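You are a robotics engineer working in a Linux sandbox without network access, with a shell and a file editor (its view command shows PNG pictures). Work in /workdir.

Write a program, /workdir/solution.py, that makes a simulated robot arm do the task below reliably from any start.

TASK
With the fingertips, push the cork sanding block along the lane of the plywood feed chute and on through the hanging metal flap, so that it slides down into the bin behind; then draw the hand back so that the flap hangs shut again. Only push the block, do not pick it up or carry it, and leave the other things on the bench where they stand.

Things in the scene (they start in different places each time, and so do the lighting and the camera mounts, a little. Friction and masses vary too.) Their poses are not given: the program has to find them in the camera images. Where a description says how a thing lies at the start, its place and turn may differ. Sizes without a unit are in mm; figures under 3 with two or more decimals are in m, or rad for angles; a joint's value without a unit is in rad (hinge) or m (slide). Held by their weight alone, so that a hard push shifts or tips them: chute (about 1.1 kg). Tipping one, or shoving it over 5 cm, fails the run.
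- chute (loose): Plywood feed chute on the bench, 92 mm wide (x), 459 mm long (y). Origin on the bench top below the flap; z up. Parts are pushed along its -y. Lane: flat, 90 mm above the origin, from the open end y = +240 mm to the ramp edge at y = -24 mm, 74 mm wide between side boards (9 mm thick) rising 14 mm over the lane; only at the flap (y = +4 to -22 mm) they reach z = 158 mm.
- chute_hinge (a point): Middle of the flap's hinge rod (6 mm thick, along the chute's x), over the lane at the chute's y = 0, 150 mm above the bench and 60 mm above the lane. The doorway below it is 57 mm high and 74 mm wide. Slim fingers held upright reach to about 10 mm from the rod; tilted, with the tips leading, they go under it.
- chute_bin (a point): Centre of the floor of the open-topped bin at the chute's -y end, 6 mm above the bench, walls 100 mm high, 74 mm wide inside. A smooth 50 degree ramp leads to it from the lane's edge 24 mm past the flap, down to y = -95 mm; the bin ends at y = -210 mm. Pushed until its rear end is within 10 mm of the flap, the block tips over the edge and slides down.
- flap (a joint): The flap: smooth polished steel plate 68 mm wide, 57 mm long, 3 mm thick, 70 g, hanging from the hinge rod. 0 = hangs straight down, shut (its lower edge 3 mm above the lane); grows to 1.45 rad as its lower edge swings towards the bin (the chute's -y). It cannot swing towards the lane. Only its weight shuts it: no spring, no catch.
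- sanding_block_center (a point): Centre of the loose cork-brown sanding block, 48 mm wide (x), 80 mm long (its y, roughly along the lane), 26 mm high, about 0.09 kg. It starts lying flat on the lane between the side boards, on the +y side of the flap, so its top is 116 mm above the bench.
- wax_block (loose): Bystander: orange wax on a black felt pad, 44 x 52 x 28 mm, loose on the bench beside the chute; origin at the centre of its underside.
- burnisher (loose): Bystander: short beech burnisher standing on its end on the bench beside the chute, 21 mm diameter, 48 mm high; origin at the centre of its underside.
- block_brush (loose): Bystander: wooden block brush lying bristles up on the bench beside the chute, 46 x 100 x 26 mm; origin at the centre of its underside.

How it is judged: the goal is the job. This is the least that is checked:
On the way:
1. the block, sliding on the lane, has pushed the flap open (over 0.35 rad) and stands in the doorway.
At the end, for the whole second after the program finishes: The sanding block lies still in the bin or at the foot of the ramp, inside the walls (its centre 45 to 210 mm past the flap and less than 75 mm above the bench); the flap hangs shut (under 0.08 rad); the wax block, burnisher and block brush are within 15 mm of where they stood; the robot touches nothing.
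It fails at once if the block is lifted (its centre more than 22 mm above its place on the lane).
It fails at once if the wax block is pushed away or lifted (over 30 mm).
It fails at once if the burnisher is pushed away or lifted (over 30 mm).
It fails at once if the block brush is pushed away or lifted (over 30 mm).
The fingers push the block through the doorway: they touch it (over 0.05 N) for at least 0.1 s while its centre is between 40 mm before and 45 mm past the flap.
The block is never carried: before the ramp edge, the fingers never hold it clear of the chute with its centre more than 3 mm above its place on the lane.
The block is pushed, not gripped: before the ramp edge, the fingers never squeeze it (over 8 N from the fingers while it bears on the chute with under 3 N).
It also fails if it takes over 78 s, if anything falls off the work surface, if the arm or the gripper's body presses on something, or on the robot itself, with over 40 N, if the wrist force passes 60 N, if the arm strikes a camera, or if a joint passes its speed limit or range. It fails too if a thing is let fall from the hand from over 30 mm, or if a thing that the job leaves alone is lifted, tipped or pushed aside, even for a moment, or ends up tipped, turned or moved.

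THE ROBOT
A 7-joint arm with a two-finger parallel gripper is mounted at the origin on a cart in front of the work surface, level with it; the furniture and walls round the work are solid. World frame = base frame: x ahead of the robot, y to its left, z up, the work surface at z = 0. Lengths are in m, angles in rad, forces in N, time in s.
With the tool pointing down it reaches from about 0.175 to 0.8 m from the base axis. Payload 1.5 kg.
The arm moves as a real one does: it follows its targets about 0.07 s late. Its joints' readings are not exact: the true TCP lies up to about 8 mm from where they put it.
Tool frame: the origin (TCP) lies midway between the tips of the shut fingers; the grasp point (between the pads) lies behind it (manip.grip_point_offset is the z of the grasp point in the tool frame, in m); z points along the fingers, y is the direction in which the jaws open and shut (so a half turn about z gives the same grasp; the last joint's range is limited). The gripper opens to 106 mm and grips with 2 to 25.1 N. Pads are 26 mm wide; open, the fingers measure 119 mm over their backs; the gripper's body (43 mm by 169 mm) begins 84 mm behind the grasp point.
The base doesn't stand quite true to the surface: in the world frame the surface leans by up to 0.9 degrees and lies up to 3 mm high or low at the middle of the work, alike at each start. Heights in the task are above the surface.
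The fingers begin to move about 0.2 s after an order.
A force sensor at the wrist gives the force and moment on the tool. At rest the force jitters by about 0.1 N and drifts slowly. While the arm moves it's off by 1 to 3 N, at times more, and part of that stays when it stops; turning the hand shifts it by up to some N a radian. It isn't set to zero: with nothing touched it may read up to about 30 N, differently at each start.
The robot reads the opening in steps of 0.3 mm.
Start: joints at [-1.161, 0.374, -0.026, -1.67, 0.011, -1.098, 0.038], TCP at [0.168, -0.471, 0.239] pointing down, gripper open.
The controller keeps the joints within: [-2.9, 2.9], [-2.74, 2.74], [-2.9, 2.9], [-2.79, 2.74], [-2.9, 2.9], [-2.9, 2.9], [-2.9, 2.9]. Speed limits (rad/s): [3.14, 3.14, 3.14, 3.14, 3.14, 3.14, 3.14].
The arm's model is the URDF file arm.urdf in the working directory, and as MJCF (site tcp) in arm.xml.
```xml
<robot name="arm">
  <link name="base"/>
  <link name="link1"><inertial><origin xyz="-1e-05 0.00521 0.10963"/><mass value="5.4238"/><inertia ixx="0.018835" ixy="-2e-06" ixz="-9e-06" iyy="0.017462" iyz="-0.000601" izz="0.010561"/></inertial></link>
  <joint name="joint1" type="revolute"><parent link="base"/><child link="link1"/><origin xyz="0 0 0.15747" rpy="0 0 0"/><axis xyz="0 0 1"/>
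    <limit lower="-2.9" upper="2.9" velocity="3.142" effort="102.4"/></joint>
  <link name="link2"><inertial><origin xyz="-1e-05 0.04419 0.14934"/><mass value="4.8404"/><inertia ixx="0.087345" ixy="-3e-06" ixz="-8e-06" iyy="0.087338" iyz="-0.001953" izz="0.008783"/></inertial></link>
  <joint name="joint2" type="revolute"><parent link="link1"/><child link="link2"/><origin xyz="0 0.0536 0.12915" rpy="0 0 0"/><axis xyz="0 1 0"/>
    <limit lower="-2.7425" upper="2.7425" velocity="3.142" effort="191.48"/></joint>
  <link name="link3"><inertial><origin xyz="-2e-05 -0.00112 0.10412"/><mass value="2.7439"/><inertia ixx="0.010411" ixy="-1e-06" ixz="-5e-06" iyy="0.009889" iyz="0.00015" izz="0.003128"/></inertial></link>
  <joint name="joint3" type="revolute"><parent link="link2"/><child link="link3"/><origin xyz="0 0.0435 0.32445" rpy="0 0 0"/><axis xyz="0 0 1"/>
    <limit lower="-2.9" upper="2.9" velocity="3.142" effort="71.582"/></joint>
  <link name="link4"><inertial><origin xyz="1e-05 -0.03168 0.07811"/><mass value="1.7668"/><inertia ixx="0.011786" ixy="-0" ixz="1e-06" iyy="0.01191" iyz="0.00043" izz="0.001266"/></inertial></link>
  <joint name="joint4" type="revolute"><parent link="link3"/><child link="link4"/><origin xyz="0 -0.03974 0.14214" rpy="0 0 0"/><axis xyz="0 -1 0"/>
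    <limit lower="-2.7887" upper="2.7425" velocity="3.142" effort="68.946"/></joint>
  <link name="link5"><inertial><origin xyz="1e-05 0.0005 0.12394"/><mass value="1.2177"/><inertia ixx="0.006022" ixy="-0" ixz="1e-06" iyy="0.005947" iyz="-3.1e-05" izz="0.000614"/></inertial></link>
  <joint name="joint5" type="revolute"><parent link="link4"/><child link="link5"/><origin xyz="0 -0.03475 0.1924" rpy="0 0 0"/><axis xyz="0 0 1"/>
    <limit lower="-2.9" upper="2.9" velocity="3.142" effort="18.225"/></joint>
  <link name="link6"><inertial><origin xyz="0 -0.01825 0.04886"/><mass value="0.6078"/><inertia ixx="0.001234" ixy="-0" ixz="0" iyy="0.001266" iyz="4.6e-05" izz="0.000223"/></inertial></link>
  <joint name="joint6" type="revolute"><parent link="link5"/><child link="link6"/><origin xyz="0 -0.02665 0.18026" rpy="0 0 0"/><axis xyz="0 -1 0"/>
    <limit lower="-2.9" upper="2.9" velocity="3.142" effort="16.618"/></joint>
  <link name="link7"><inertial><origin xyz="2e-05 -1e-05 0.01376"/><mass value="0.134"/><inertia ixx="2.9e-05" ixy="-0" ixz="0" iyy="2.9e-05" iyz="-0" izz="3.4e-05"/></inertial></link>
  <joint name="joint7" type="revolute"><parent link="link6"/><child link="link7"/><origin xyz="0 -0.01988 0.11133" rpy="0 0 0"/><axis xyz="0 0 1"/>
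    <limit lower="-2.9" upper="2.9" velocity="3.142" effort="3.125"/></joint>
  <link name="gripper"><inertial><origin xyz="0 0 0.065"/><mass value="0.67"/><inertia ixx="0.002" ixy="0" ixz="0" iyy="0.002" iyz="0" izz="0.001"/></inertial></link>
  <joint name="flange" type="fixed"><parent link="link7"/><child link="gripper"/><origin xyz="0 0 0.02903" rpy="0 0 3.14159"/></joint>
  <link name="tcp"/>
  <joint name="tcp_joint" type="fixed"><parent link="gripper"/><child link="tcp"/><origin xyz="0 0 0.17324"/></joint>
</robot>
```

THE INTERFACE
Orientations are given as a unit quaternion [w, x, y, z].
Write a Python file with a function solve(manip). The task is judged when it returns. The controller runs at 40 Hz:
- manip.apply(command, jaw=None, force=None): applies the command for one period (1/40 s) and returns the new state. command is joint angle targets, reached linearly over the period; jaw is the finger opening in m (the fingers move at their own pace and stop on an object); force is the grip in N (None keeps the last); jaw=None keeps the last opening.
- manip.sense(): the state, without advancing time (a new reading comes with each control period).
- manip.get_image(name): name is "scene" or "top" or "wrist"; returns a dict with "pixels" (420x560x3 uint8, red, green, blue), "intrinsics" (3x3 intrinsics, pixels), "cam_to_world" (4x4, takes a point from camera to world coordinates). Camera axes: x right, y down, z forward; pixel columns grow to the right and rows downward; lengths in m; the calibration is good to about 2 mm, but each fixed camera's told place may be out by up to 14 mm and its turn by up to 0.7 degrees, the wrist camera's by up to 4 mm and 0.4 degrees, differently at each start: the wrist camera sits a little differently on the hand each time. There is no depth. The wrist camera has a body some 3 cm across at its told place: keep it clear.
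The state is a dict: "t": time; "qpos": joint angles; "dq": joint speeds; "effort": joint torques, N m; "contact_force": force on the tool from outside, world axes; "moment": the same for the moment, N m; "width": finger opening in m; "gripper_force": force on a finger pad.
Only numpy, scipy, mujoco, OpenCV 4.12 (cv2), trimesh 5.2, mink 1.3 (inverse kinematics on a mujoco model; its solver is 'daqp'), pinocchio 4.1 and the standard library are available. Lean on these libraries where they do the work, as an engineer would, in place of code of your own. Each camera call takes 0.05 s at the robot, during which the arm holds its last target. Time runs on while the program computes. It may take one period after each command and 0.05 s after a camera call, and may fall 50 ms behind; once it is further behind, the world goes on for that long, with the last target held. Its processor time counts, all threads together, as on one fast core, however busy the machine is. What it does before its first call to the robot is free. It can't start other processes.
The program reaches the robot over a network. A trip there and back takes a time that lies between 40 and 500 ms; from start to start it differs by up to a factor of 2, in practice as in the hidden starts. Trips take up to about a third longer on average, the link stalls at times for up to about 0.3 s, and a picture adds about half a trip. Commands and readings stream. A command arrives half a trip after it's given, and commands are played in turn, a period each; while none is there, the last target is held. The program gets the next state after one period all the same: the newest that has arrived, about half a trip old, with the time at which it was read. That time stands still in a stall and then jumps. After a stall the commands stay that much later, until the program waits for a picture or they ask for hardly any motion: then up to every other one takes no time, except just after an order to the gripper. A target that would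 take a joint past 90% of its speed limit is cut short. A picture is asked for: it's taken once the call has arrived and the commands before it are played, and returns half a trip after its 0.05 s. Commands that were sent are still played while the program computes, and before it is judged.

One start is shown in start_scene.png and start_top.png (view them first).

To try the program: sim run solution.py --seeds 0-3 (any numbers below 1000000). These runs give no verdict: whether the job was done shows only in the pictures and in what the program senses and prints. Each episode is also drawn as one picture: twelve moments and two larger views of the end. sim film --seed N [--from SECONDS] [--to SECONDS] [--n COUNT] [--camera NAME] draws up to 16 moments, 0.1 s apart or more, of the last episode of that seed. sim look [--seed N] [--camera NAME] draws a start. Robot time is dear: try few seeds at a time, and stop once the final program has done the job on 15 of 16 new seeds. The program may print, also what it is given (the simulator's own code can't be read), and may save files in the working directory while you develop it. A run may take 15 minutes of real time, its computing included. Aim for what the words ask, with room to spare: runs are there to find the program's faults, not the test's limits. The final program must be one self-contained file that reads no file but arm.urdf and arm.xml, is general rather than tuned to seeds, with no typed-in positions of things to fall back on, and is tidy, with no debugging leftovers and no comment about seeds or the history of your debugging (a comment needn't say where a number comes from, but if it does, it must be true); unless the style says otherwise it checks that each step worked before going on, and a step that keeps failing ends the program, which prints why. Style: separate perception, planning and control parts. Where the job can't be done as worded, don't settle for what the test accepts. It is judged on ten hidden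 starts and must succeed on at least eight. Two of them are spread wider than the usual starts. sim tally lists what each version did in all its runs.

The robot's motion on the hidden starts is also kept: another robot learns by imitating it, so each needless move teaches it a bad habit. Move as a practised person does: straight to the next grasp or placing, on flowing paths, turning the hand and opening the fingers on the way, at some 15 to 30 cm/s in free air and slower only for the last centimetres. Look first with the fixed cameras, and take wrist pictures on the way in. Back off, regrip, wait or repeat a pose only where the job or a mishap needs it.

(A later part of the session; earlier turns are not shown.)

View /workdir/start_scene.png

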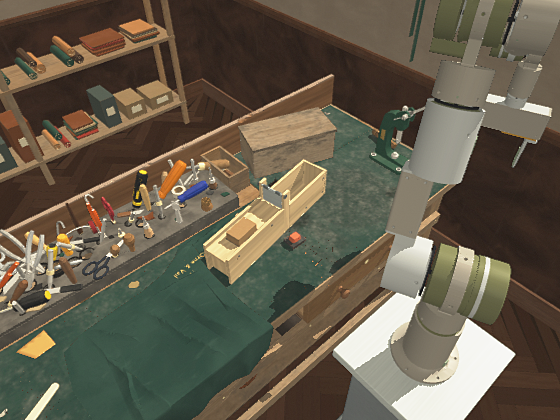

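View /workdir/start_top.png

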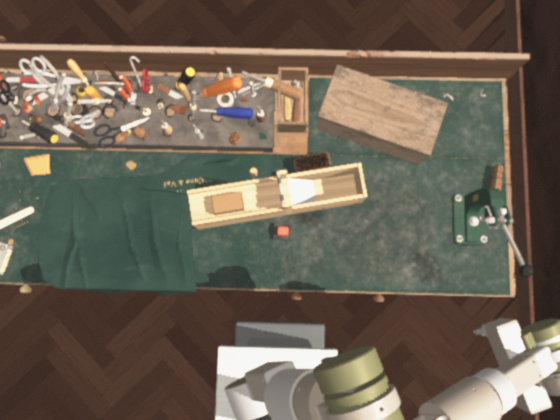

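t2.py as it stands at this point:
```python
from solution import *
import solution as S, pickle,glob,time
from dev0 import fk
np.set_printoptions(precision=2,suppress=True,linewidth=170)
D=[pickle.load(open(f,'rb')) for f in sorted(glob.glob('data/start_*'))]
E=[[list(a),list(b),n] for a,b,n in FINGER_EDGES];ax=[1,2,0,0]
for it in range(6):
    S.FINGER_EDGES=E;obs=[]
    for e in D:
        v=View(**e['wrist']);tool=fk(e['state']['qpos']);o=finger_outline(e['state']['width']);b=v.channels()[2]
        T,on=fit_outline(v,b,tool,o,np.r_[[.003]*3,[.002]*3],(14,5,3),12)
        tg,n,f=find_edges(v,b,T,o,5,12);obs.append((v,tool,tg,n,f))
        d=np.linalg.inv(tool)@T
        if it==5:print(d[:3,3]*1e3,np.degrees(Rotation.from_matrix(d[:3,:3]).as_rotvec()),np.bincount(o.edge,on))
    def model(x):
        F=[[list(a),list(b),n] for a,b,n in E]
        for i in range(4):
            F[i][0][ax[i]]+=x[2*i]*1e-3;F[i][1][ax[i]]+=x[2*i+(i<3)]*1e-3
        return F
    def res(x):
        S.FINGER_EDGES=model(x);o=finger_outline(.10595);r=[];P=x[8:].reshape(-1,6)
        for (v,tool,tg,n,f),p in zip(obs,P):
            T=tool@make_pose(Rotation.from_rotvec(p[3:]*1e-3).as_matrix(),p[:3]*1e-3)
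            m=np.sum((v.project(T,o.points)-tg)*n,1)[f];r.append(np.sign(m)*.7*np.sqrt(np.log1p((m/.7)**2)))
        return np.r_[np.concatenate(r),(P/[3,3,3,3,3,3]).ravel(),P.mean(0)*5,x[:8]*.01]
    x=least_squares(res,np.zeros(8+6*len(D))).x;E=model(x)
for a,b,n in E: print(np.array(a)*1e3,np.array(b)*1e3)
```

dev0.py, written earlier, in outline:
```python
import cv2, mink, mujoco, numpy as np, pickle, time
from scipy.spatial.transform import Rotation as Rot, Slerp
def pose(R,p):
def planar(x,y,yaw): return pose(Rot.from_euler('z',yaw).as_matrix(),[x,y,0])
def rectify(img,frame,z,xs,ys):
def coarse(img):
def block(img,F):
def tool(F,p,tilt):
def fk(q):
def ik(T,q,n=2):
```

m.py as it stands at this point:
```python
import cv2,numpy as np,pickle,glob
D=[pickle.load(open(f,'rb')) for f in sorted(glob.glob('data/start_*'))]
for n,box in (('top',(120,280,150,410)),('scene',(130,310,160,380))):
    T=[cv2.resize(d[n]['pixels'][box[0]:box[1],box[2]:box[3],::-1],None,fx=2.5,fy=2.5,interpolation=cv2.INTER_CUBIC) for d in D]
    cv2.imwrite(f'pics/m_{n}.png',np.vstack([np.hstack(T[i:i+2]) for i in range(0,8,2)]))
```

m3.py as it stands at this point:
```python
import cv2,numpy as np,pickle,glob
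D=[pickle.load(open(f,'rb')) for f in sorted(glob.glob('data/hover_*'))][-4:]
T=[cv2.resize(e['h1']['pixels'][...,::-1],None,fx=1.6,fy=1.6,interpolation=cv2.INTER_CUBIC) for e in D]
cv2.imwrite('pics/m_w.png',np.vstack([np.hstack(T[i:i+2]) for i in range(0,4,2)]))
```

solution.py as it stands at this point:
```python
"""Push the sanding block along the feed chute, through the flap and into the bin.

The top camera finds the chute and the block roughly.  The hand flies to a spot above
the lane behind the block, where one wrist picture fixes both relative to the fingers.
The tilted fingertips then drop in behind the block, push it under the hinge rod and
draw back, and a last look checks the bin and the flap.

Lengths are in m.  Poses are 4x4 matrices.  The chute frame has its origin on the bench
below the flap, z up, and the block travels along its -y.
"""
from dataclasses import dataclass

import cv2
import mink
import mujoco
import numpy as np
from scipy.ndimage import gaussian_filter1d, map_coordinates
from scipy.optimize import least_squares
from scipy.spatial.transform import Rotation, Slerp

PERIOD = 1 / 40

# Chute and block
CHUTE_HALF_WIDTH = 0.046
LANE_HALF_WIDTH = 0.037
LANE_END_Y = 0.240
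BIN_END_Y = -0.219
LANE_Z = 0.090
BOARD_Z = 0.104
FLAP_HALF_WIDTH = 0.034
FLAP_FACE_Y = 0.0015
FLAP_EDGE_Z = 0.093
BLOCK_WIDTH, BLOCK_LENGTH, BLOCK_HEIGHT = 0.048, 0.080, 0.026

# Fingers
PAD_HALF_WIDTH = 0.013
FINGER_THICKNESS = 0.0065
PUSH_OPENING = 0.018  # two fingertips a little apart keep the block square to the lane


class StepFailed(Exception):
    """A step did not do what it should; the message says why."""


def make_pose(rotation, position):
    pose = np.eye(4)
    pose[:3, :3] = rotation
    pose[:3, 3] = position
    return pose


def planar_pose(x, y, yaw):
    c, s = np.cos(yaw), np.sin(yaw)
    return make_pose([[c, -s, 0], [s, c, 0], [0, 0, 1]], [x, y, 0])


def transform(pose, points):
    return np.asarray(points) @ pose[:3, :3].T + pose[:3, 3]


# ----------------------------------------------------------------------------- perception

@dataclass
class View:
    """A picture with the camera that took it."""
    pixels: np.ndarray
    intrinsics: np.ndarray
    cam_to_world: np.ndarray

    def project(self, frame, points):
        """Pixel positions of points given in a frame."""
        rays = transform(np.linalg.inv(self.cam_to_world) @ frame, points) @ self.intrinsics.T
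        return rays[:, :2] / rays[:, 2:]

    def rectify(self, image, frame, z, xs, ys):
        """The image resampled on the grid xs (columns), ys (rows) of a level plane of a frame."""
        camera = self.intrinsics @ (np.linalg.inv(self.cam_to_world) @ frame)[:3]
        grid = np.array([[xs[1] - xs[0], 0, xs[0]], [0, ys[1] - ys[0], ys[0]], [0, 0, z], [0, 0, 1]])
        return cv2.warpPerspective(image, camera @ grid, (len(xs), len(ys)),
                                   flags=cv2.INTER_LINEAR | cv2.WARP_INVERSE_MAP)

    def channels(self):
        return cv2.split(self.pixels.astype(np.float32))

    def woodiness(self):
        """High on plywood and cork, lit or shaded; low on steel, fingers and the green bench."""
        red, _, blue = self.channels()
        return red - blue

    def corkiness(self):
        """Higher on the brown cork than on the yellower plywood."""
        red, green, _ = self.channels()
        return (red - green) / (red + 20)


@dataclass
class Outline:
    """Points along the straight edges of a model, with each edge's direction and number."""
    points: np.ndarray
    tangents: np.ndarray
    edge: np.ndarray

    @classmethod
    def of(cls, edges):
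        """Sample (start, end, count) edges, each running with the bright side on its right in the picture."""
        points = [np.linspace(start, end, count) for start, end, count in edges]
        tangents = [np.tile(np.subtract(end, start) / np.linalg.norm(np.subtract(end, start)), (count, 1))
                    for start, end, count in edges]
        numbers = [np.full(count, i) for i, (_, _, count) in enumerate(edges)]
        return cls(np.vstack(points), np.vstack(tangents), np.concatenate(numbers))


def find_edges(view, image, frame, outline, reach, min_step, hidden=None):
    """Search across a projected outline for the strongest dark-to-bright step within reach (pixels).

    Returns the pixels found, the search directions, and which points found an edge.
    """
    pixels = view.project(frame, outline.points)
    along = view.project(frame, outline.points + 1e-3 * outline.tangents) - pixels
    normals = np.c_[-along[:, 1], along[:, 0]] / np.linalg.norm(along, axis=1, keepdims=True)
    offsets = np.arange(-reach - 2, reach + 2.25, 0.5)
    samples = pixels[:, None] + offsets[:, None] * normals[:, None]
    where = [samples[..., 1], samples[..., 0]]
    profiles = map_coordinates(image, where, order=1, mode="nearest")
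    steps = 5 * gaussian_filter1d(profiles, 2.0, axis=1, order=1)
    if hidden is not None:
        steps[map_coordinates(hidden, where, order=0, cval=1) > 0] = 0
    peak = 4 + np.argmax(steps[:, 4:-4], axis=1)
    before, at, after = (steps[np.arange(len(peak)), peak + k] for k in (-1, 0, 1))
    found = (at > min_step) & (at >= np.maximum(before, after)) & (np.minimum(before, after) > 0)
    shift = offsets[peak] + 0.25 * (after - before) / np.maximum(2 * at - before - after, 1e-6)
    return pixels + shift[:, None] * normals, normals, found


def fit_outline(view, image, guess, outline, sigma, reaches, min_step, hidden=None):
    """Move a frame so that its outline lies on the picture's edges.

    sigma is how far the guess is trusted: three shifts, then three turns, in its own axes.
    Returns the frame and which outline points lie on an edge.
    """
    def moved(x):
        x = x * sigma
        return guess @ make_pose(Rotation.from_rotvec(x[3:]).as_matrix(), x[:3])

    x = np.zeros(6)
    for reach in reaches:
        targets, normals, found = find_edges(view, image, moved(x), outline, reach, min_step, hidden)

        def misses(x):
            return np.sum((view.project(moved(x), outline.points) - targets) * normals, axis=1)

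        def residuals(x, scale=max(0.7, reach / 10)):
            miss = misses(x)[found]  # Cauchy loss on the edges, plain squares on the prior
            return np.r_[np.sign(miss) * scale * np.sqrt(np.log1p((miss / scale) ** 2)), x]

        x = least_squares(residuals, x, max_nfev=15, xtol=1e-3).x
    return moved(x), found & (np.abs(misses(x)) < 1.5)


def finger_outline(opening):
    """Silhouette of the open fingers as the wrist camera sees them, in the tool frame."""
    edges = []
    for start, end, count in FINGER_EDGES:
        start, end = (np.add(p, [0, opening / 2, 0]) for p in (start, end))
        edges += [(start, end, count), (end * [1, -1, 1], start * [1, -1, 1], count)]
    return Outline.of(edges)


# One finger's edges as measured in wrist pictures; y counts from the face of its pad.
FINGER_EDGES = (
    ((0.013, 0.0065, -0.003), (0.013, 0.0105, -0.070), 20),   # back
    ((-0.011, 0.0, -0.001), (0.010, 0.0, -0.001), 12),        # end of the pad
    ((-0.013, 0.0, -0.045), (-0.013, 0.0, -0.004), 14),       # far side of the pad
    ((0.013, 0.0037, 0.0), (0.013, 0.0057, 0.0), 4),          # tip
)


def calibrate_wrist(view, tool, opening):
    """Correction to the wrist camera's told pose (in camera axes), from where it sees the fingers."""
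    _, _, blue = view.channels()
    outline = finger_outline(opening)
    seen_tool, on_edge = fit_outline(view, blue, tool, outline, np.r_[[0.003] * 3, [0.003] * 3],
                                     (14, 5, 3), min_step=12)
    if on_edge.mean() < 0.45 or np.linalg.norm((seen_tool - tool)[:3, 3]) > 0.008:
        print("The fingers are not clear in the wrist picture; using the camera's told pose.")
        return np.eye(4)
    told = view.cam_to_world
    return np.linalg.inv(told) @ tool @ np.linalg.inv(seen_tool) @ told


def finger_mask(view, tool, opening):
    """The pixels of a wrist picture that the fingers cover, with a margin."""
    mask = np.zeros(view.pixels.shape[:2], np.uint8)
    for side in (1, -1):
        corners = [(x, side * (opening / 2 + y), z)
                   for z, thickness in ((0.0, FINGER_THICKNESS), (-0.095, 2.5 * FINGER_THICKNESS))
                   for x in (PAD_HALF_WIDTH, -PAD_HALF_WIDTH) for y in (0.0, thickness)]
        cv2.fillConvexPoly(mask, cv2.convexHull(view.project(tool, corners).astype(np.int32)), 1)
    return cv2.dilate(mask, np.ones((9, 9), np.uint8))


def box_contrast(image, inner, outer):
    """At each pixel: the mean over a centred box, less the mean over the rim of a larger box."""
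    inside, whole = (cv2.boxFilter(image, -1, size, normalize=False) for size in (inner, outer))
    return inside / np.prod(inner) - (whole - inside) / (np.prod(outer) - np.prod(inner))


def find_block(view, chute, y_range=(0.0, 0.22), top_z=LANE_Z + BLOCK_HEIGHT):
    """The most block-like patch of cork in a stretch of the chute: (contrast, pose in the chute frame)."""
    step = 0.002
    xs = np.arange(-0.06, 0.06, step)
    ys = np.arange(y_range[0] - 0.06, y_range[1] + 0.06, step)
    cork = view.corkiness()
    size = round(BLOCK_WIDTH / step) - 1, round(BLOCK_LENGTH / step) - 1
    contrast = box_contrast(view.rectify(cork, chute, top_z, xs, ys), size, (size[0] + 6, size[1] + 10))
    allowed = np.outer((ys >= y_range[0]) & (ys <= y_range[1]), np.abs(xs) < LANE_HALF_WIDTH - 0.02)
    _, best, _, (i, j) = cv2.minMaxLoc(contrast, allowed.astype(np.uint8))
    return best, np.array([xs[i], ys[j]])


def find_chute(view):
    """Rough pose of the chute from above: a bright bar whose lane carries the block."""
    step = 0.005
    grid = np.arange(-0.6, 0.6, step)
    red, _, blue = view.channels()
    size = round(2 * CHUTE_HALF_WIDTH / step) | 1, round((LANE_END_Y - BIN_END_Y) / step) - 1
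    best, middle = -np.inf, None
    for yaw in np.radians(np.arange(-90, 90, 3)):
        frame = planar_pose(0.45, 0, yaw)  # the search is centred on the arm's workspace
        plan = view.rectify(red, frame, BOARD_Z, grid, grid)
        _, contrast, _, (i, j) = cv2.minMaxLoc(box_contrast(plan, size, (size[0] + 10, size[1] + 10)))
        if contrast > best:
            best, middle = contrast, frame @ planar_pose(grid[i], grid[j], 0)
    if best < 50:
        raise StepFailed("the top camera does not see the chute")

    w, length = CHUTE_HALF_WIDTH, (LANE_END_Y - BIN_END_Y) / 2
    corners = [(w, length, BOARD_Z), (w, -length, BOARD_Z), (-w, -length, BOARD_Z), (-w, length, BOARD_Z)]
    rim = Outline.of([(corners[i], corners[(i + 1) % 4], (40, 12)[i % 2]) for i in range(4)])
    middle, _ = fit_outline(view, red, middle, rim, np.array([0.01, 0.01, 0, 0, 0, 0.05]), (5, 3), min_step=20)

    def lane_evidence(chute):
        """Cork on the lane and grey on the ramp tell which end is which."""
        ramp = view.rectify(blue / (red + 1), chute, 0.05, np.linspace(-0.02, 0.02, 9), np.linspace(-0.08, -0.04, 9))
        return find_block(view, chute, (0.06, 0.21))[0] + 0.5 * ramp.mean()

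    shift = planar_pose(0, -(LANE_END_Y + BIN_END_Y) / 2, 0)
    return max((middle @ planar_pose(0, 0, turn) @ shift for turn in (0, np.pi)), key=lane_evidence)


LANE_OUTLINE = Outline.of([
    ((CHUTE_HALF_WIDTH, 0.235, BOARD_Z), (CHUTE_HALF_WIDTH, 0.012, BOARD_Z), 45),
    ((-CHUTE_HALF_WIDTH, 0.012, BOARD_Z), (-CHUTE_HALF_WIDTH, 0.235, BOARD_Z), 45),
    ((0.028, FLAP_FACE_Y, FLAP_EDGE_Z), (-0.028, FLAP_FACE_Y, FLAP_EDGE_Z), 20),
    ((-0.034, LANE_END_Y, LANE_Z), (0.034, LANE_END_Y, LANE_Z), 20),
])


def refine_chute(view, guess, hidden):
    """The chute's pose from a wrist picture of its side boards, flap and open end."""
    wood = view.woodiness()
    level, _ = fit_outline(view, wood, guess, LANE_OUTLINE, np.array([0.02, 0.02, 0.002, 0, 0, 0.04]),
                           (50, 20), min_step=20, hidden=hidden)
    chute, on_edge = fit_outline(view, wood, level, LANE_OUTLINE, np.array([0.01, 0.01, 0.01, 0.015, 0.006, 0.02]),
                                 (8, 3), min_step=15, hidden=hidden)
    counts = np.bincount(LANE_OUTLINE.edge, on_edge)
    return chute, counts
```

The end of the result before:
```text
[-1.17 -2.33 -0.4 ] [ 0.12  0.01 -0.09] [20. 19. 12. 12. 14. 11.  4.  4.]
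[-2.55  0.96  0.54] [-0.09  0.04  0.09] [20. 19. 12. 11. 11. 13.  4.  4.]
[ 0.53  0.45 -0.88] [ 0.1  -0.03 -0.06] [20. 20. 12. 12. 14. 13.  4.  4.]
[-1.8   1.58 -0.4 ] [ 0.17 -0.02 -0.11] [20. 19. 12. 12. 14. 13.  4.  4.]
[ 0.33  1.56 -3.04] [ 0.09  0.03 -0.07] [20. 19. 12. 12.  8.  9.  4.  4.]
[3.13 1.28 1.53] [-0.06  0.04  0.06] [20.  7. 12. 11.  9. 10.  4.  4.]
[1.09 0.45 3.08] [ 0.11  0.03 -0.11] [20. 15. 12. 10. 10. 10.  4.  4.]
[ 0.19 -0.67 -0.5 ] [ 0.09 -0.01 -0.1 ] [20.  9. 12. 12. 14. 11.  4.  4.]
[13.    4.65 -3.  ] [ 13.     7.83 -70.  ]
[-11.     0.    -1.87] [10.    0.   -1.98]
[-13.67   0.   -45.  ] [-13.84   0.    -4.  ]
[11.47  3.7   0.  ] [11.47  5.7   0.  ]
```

```bash
cd /workdir; sed -i 's/((0.013, 0.0065, -0.003), (0.013, 0.0105, -0.070), 20)/((0.0115, 0.0062, -0.003), (0.0115, 0.0095, -0.070), 20)/' solution.py; python t2.py | tail -4
```

```text
[11.5   6.21 -3.  ] [ 11.5    9.33 -70.  ]
[-11.     0.    -1.87] [10.    0.   -1.97]
[-13.68   0.   -45.  ] [-13.86   0.    -4.  ]
[11.45  3.7   0.  ] [11.45  5.7   0.  ]
```

```bash
cd /workdir; python - <<'E'
s=open('solution.py').read()
old=s[s.index("# One finger's edges"):s.index("def calibrate_wrist")]
s=s.replace(old,"")
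new='''# One finger's edges as measured in wrist pictures; y counts from the face of its pad.
FINGER_EDGES = (
    ((0.0126, 0.0062, -0.003), (0.0126, 0.0093, -0.070), 20),  # back
    ((-0.010, 0.0, -0.0019), (0.011, 0.0, -0.0019), 12),       # end of the pad
    ((-0.0127, 0.0, -0.045), (-0.0127, 0.0, -0.004), 14),      # far side of the pad
    ((0.0126, 0.0037, 0.0), (0.0126, 0.0057, 0.0), 4),         # tip
)


'''
s=s.replace("def finger_outline",new+"def finger_outline")
s=s.replace("np.r_[[0.003] * 3, [0.003] * 3]","np.repeat([0.003, 0.002], 3)")
open('solution.py','w').write(s)
E
cat > t3.py <<'E'
from solution import *
import solution as S, pickle,glob,time
from dev0 import fk
np.set_printoptions(precision=2,suppress=True,linewidth=170)
def show(T): return np.r_[T[:3,3]*1e3,np.degrees(Rotation.from_matrix(T[:3,:3]).as_euler('xyz'))]
for f in sorted(glob.glob('data/start_*')):
    e=pickle.load(open(f,'rb'));v=View(**e['top']);t=time.process_time();F=find_chute(v);t=time.process_time()-t
    print(show(F),find_block(v,F,(.06,.21)),find_block(v,F@planar_pose(0,.021,np.pi),(.06,.21))[0],t)
tiles=[]
for f in sorted(glob.glob('data/hover_*')):
    e=pickle.load(open(f,'rb'));F=find_chute(View(**e['top']));print('top',show(F),find_block(View(**e['top']),F))
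    C=calibrate_wrist(View(**e['wrist']),fk(e['s0']['qpos']),e['s0']['width']);print(' cal',show(C))
    mount=np.linalg.inv(fk(e['s0']['qpos']))@e['wrist']['cam_to_world']
    for k in ('h1','h2'):
        v=View(**e[k]);tool=v.cam_to_world@np.linalg.inv(mount);v.cam_to_world=v.cam_to_world@C;t=time.process_time()
        hid=finger_mask(v,tool,.02);G,c=refine_chute(v,F,hid);b=find_block(v,G);print(' ',k,show(G),c,b,time.process_time()-t)
    o=LANE_OUTLINE;tg,n,fd=find_edges(v,v.woodiness(),G,o,3,15,hid);r=np.sum((tg-v.project(G,o.points))*n,1)
    print('   ',[np.round(r[fd&(o.edge==i)][::3],1).tolist() for i in range(4)])
    im=v.pixels[...,::-1].copy();im[hid>0]//=2;im=cv2.resize(im[:,130:430],None,fx=2.2,fy=2.2)
    bp=[(b[1][0]+i*.024,b[1][1]+j*.04,.116) for i in(1,-1) for j in (1,-1)]
    for p in v.project(G,np.r_[o.points,bp]): cv2.circle(im,tuple(((p-[130,0]+.5)*2.2).astype(int)),2,(0,0,255),-1)
    tiles.append(im)
cv2.imwrite('pics/m_w.png',np.vstack([np.hstack(tiles[i:i+2]) for i in range(0,4,2)]))
E
python t3.py
```

View /workdir/pics/m_w.png

```text
[498.04 183.94   0.     0.     0.    15.35] (0.14394933620425188, array([-0.01,  0.12])) 0.08198734549875823 0.2323339929999999
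[543.4  -56.32   0.     0.     0.   -14.28] (0.12249753067507582, array([-0.  ,  0.14])) 0.0520015147612357 0.144346101
[ 441.27 -102.39    0.      0.      0.      2.85] (0.12801412168665433, array([-0.01,  0.13])) 0.04491568255690498 0.13986950599999992
[499.18  76.58   0.     0.     0.   -17.39] (0.11987684475613397, array([0.  , 0.16])) 0.04606420762278775 0.14631837400000003
[437.09 -37.52   0.     0.     0.    -4.01] (0.10546122033357007, array([0.  , 0.14])) 0.0502727135408595 0.14415334800000013
[454.42  -9.04   0.     0.     0.    -7.92] (0.13340700388419346, array([-0.  ,  0.14])) 0.060020887510949 0.1404104679999998
[521.56  -3.04   0.     0.     0.   -15.13] (0.13898638681836384, array([-0.  ,  0.12])) 0.04612832086967883 0.12589307599999966
[548.08 -63.23   0.     0.     0.    -9.1 ] (0.12754267614385514, array([-0.01,  0.15])) 0.07461598574274703 0.12340113699999966
top [499.18  76.58   0.     0.     0.   -17.39] (0.11987684475613397, array([0.  , 0.16]))
 cal [-1.91 -2.84 -0.4   0.02  0.14  0.16]
  h1 [490.38  72.59   3.2   -1.12  -0.1  -17.52] [40. 43. 20.  7.] (0.12614537474378812, array([0.  , 0.16])) 0.04175349600000011
  h2 [490.39  72.69   3.07  -1.06  -0.09 -17.52] [38. 43. 20.  7.] (0.12684702332508563, array([0.  , 0.16])) 0.044402966999999904
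    [[-0.1, 0.1, -0.0, -0.1, 0.0, 0.2, 0.2, 0.2, 0.2, 0.3, 0.3, 0.3, 0.2], [0.4, 0.2, 0.1, 0.1, 0.3, 0.2, 0.0, 0.2, -0.1, 0.3, 0.0, -0.0, 0.0, 0.2, 0.1], [-0.6, -1.0, -0.1, -0.1, 0.2, 0.1, -0.0], [-0.2, -0.2, -0.1]]
top [543.4  -56.32   0.     0.     0.   -14.28] (0.12249753067507582, array([-0.  ,  0.14]))
 cal [-0.82 -3.49 -1.49 -0.03 -0.06 -0.12]
  h1 [530.18 -66.5    3.94  -1.31  -0.15 -15.14] [37. 45. 20.  7.] (0.13491886219458143, array([0.  , 0.15])) 0.039438521000000115
  h2 [530.19 -66.47   3.9   -1.3   -0.15 -15.13] [36. 45. 20.  8.] (0.13417413714420878, array([0.  , 0.15])) 0.03765857299999986
    [[-0.0, 0.2, 0.0, -0.1, -0.1, 0.1, 0.1, 0.2, 0.2, 0.2, 0.1, 0.2], [0.2, 0.4, 0.5, 0.2, 0.0, 0.3, -0.0, 0.0, -0.1, -0.1, -0.2, 0.2, 0.2, 0.2, 0.0], [-0.7, -0.7, -0.5, -0.1, 0.1, -0.0, 0.5], [-0.1, -0.1, -0.2]]
top [ 441.27 -102.39    0.      0.      0.      2.85] (0.12801412168665433, array([-0.01,  0.13]))
 cal [-0.64 -0.66  0.73  0.04  0.08  0.08]
  h1 [438.87 -95.35  -0.15  -0.09  -0.03   1.74] [35. 33.  8. 10.] (0.13050599749790087, array([-0.  ,  0.13])) 0.04230742400000009
  h2 [438.79 -94.77  -1.08   0.26   0.02   1.75] [35. 33. 13.  9.] (0.12957165056544004, array([-0.  ,  0.13])) 0.04410669700000014
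    [[0.1, 0.1, -0.1, -0.1, -0.0, -0.1, -0.3, -0.1, -0.4, -0.3, -0.4, -0.3], [-0.2, -0.3, -0.4, -0.3, -0.3, -0.3, -0.2, -0.1, 0.1, 0.1, -0.0], [1.2, 1.1, 0.1, 0.9, -0.6, 1.8, 2.3], [0.2, 0.0, 0.0]]
top [498.04 183.94   0.     0.     0.    15.35] (0.14394933620425188, array([-0.01,  0.12]))
 cal [ 2.2  -2.31 -0.18 -0.01  0.07  0.11]
  h1 [509.43 161.3    2.67  -1.68  -0.03  14.35] [39. 37. 20.  8.] (0.12984387529900976, array([-0.  ,  0.13])) 0.03845926699999991
  h2 [509.43 161.29   2.7   -1.7   -0.02  14.36] [39. 37. 20.  8.] (0.13039966179307694, array([-0.  ,  0.13])) 0.03768938600000027
    [[-0.4, -0.2, -0.1, -0.0, 0.1, 0.1, 0.2, 0.5, 0.3, 0.5, 0.4, 0.5, 0.3, -2.3], [0.7, 0.6, 0.4, 0.2, 0.3, 0.4, 0.3, 0.2, 0.0, 0.0, -0.1, -0.1, -0.1], [-0.9, -0.7, -0.2, -0.1, 0.1, -0.2, -0.3], [-0.6, -0.4, -0.3]]
```

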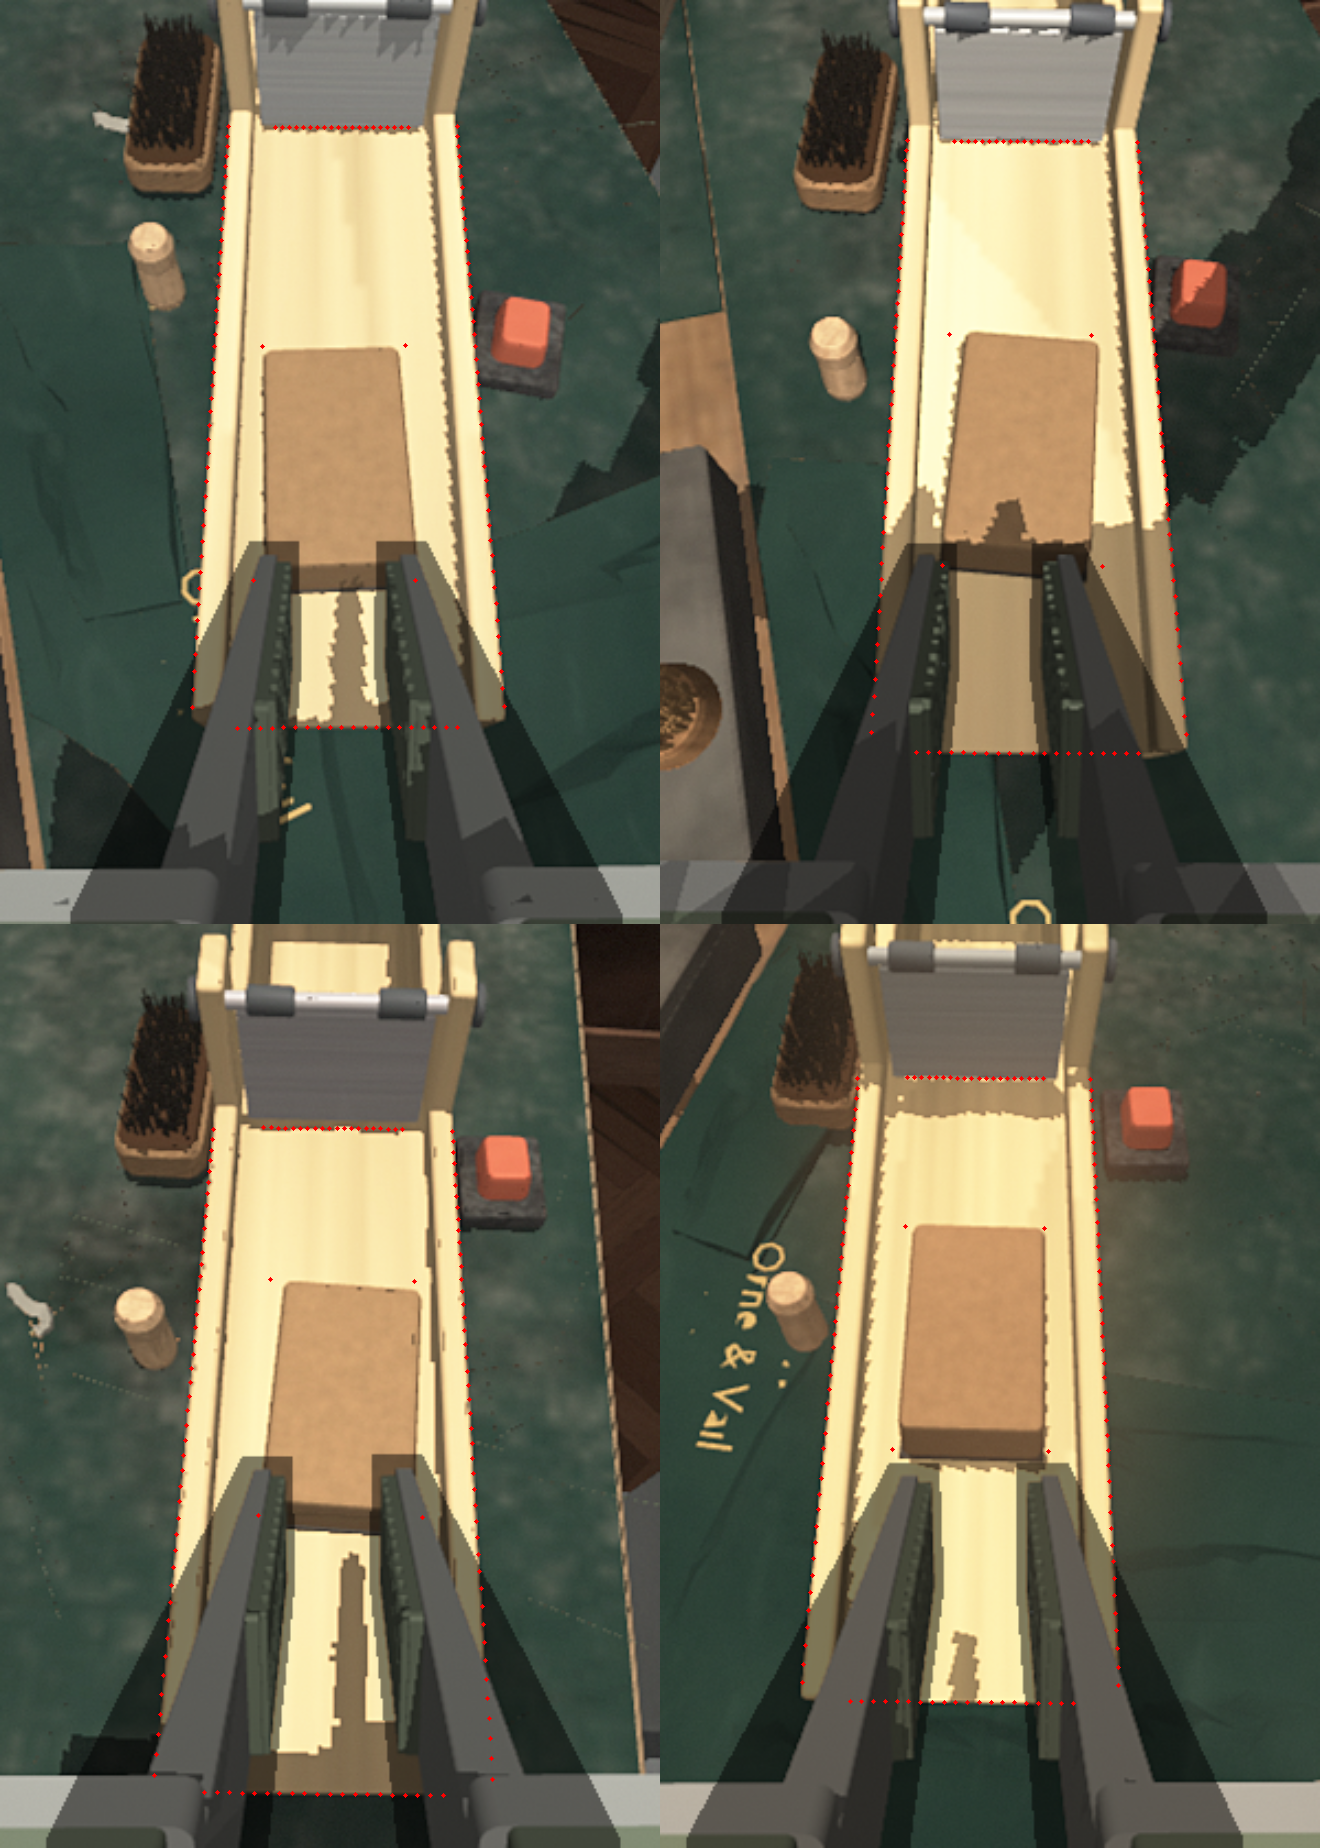

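```bash
cd /workdir; cat >> solution.py <<'E'


# ------------------------------------------------------------------------------- planning

TILTS = np.radians([40, 35, 30])  # from upright, tips leading; the first one in reach is used
HOVER_Z = LANE_Z + 0.090
TIP_CLEARANCE = 0.007             # lowest corner of the fingertips above the lane
PUSH_END_Y = -0.005               # where the block's rear end is left, just past the flap
AIR_SPEED, NEAR_SPEED, PUSH_SPEED, TOUCH_SPEED = 0.30, 0.16, 0.12, 0.05
ACCELERATION = 0.6
JOINT_SPEED = 2.0


class Kinematics:
    """Forward and inverse kinematics of the TCP."""

    def __init__(self):
        model = mujoco.MjModel.from_xml_path("arm.xml")
        self.config = mink.Configuration(model)
        self.reach = mink.FrameTask("tcp", "site", position_cost=1.0, orientation_cost=0.3, lm_damping=0.1)
        self.elbow_up = mink.PostureTask(model, cost=[0, 0, 0.003, 0, 0, 0, 0])
        self.elbow_up.set_target(np.zeros(model.nq))
        self.limits = [mink.ConfigurationLimit(model, min_distance_from_limits=0.08)]

    def tool_pose(self, joints):
        self.config.update(joints)
        return self.config.get_transform_frame_to_world("tcp", "site").as_matrix()

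    def follow(self, poses, joints, iterations=2):
        """Joint angles along a run of closely spaced tool poses, or None if one is out of reach."""
        self.config.update(joints)
        path = []
        for pose in poses:
            self.reach.set_target(mink.SE3.from_matrix(pose))
            for _ in range(iterations):
                step = mink.solve_ik(self.config, [self.reach, self.elbow_up], 1.0, "daqp",
                                     damping=1e-6, limits=self.limits)
                self.config.integrate_inplace(step, 1.0)
            error = self.reach.compute_error(self.config)
            if np.linalg.norm(error[:3]) > 0.001 or np.linalg.norm(error[3:]) > 0.01:
                return None
            path.append(self.config.q.copy())
        return np.array(path)


def bezier(*controls, count=60):
    u = np.linspace(0, 1, count)[:, None]
    return np.hstack([(1 - u) ** 3, 3 * u * (1 - u) ** 2, 3 * u ** 2 * (1 - u), u ** 3]) @ np.array(controls)


def timed(points, speeds):
    """Sample a path once a period, from rest to rest, within a speed limit at each of its points.

    Returns the positions and the share of the way each has covered.
    """
    gaps = np.linalg.norm(np.diff(points, axis=0), axis=1)
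    distance = np.r_[0, np.cumsum(gaps)]
    limits = np.r_[0, np.broadcast_to(speeds, len(points))[1:-1], 0]
    speed = np.sqrt(np.min(limits ** 2 + 2 * ACCELERATION * np.abs(distance[:, None] - distance), axis=1))
    times = np.r_[0, np.cumsum(2 * gaps / (speed[1:] + speed[:-1]))]
    ticks = np.arange(-3, times[-1] / PERIOD + 4) * PERIOD
    covered = gaussian_filter1d(np.interp(ticks, times, distance), 1.5, mode="nearest")
    return np.stack([np.interp(covered, distance, axis) for axis in points.T], axis=1), covered / distance[-1]


def tool_path(start, end_rotation, points, speeds, turn_by=1.0):
    """Tool poses along a path; the hand has finished turning after the share turn_by of the way."""
    positions, shares = timed(points, speeds)
    u = np.clip(shares / turn_by, 0, 1)
    rotations = Slerp([0, 1], Rotation.from_matrix([start[:3, :3], end_rotation]))(u * u * (3 - 2 * u))
    return np.array([make_pose(r, p) for r, p in zip(rotations.as_matrix(), positions)])


def pushing_rotation(tilt):
    """Hand in the chute frame: jaws across the lane, tips leading, camera on the upper side."""
    s, c = np.sin(tilt), np.cos(tilt)
    return np.array([[0, 1, 0], [-c, 0, -s], [s, 0, -c]]) * [1, -1, 1]


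def tip_lead(tilt):
    """How far the pushing corner of the fingertips is ahead of the TCP."""
    return PAD_HALF_WIDTH * np.cos(tilt)


def plan_approach(tool, chute, block, tilt):
    """Fly over the chute's posts to a spot above the lane, just behind the block."""
    start = np.linalg.inv(chute) @ tool
    here = start[:3, 3]
    hover = np.array([0, block[1] + BLOCK_LENGTH / 2 + tip_lead(tilt) + 0.018, HOVER_Z])
    cruise_z = max(here[2], HOVER_Z + 0.06)
    bends = [np.r_[(here + share * (hover - here))[:2], cruise_z] for share in (0.35, 0.85)]
    return chute @ tool_path(start, pushing_rotation(tilt), bezier(here, *bends, hover), AIR_SPEED)


def plan_push(tool, chute, block, tilt, end_y):
    """Curve down behind the block and push on until its rear end is at end_y."""
    start = np.linalg.inv(chute) @ tool
    z = LANE_Z + TIP_CLEARANCE + PAD_HALF_WIDTH * np.sin(tilt)
    touch_y = block[1] + BLOCK_LENGTH / 2 + tip_lead(tilt)
    entry = np.array([np.clip(block[0], -0.008, 0.008), touch_y + 0.008, z])
    end = np.array([0, end_y + tip_lead(tilt), z])
    descent = bezier(start[:3, 3], entry + [0, 0.014, 0.035], entry + [0, 0.018, 0], entry)
    stroke = np.linspace(entry, end, 80)[1:]
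    slow = (stroke[:, 1] > touch_y - 0.008) | (stroke[:, 1] < end[1] + 0.015)
    speeds = np.r_[np.full(len(descent), NEAR_SPEED), np.where(slow, TOUCH_SPEED, PUSH_SPEED)]
    return chute @ tool_path(start, pushing_rotation(tilt), np.vstack([descent, stroke]), speeds,
                             turn_by=np.linalg.norm(entry - start[:3, 3])
                             / (np.linalg.norm(entry - start[:3, 3]) + np.linalg.norm(end - entry)))


def plan_withdrawal(tool, chute):
    """Back out from under the rod and rise to where the wrist camera sees the doorway."""
    start = np.linalg.inv(chute) @ tool
    here = start[:3, 3]
    end = np.array([here[0], here[1] + 0.08, HOVER_Z - 0.01])
    points = bezier(here, here + [0, 0.03, 0.008], end - [0, 0.02, 0.03], end)
    return chute @ tool_path(start, start[:3, :3], points, NEAR_SPEED)


def within_joint_speed(path):
    """The same joint path, slowed down as a whole if any joint would run too fast."""
    excess = np.abs(np.diff(path, axis=0)).max() / (JOINT_SPEED * PERIOD)
    if excess <= 1:
        return path
    ticks = np.linspace(0, len(path) - 1, int(np.ceil(len(path) * excess)))
    return np.stack([np.interp(ticks, np.arange(len(path)), joint) for joint in path.T], axis=1)


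# -------------------------------------------------------------------------------- control

BUMP_FORCE = 9.0  # N; the block slides with about 1 N


class Robot:
    """Streams joint paths to the arm and takes pictures."""

    def __init__(self, manip):
        self.kinematics = Kinematics()
        self.manip = manip
        state = manip.sense()
        self.joints = np.array(state["qpos"])
        wrist = View(**manip.get_image("wrist"))
        self.camera_to_tool = np.linalg.inv(wrist.cam_to_world) @ self.tool()
        self.camera_correction = calibrate_wrist(wrist, self.tool(), state["width"])

    def tool(self):
        """The tool's pose at the last target."""
        return self.kinematics.tool_pose(self.joints)

    def top_view(self):
        return View(**self.manip.get_image("top"))

    def wrist_view(self):
        """A wrist picture with its corrected pose, and the pixels that the fingers hide."""
        view = View(**self.manip.get_image("wrist"))
        tool = view.cam_to_world @ self.camera_to_tool
        view.cam_to_world = view.cam_to_world @ self.camera_correction
        return view, finger_mask(view, tool, PUSH_OPENING)

    def joint_path(self, poses):
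        path = self.kinematics.follow(poses, self.joints)
        if path is None:
            raise StepFailed("the path is out of the arm's reach")
        return within_joint_speed(path)

    def move(self, path, guarded=False):
        """Play a joint path.  A guarded move stops and returns False if the hand bumps into something."""
        rest = np.array(self.manip.sense()["contact_force"])
        pressed = 0
        for self.joints in path:
            state = self.manip.apply(self.joints, jaw=PUSH_OPENING)
            pressed = pressed + 1 if np.linalg.norm(state["contact_force"] - rest) > BUMP_FORCE else 0
            if guarded and pressed >= 3:
                return False
        return True
E
cat > probe.py <<'E'
import sys; sys.path.insert(0,'/workdir')
from solution import *
import pickle,time
np.set_printoptions(precision=2,suppress=True,linewidth=170)
def show(T): return np.r_[T[:3,3]*1e3,np.degrees(Rotation.from_matrix(T[:3,:3]).as_euler('xyz'))]
class Rec:
    def __init__(s,m): s.m=m;s.im=[];s.log=[]
    def sense(s): return s.m.sense()
    def get_image(s,n): d=s.m.get_image(n);s.im.append((n,d,s.m.sense()));return d
    def apply(s,q,**k): r=s.m.apply(q,**k);s.log.append((np.array(q),r));return r
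def solve(manip):
    m=Rec(manip);r=Robot(m);top=r.top_view();F=find_chute(top);b=find_block(top,F)[1];tilt=TILTS[0]
    r.move(r.joint_path(plan_approach(r.tool(),F,b,tilt)))
    v,h=r.wrist_view();G,c=refine_chute(v,F,h);b=find_block(v,G)[1];print(show(G),c,b*1e3)
    Gi=np.linalg.inv(G);R=pushing_rotation(tilt);z0=LANE_Z+.013*np.sin(tilt)
    def go(p,sp=.1):
        s=Gi@r.tool();r.move(r.joint_path(G@tool_path(s,R,np.linspace(s[:3,3],p,30),sp)))
    def probe(y):
        go([0,y,z0+.006])
        for k in range(25): s=m.apply(r.joints)
        f0=s['contact_force'].copy();L=[]
        for z in np.arange(.006,-.008,-.00006):
            r.joints=r.kinematics.follow([G@make_pose(R,[0,y,z0+z])],r.joints)[0];s=m.apply(r.joints)
            L.append(((Gi@r.kinematics.tool_pose(s['qpos']))[2,3]-z0,s['contact_force'][2]-f0[2]))
            if L[-1][1]>2: break
        L=np.array(L);print('probe y',round(y,3),'contact at mm',L[np.argmax(L[:,1]>.9),0]*1e3,L[-8:,1])
        go([0,y,z0+.007])
    probe(min(b[1]+.062,.226))
    go([0,.03,z0+.007]);go([0,.04,z0+.007]);probe(.04)
    go([0,PUSH_END_Y+tip_lead(tilt),z0+.007],.05)
    r.move(r.joint_path(plan_withdrawal(r.tool(),G)));r.wrist_view();r.top_view()
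    pickle.dump(dict(im=m.im,log=m.log,F=F,G=G),open(f'data/probe_{time.time():.3f}.pkl','wb'))
E
python -c "
from solution import *
R=pushing_rotation(.7);print(R,np.linalg.det(R))
from dev0 import tool;print(tool(np.eye(4),[0,0,0],.7))"
```

```text
[[ 0.         -1.          0.        ]
 [-0.76484219 -0.         -0.64421769]
 [ 0.64421769 -0.         -0.76484219]] 1.0
[[ 0.         -1.          0.          0.        ]
 [-0.76484219  0.         -0.64421769  0.        ]
 [ 0.64421769  0.         -0.76484219  0.        ]
 [ 0.          0.          0.          1.        ]]
```

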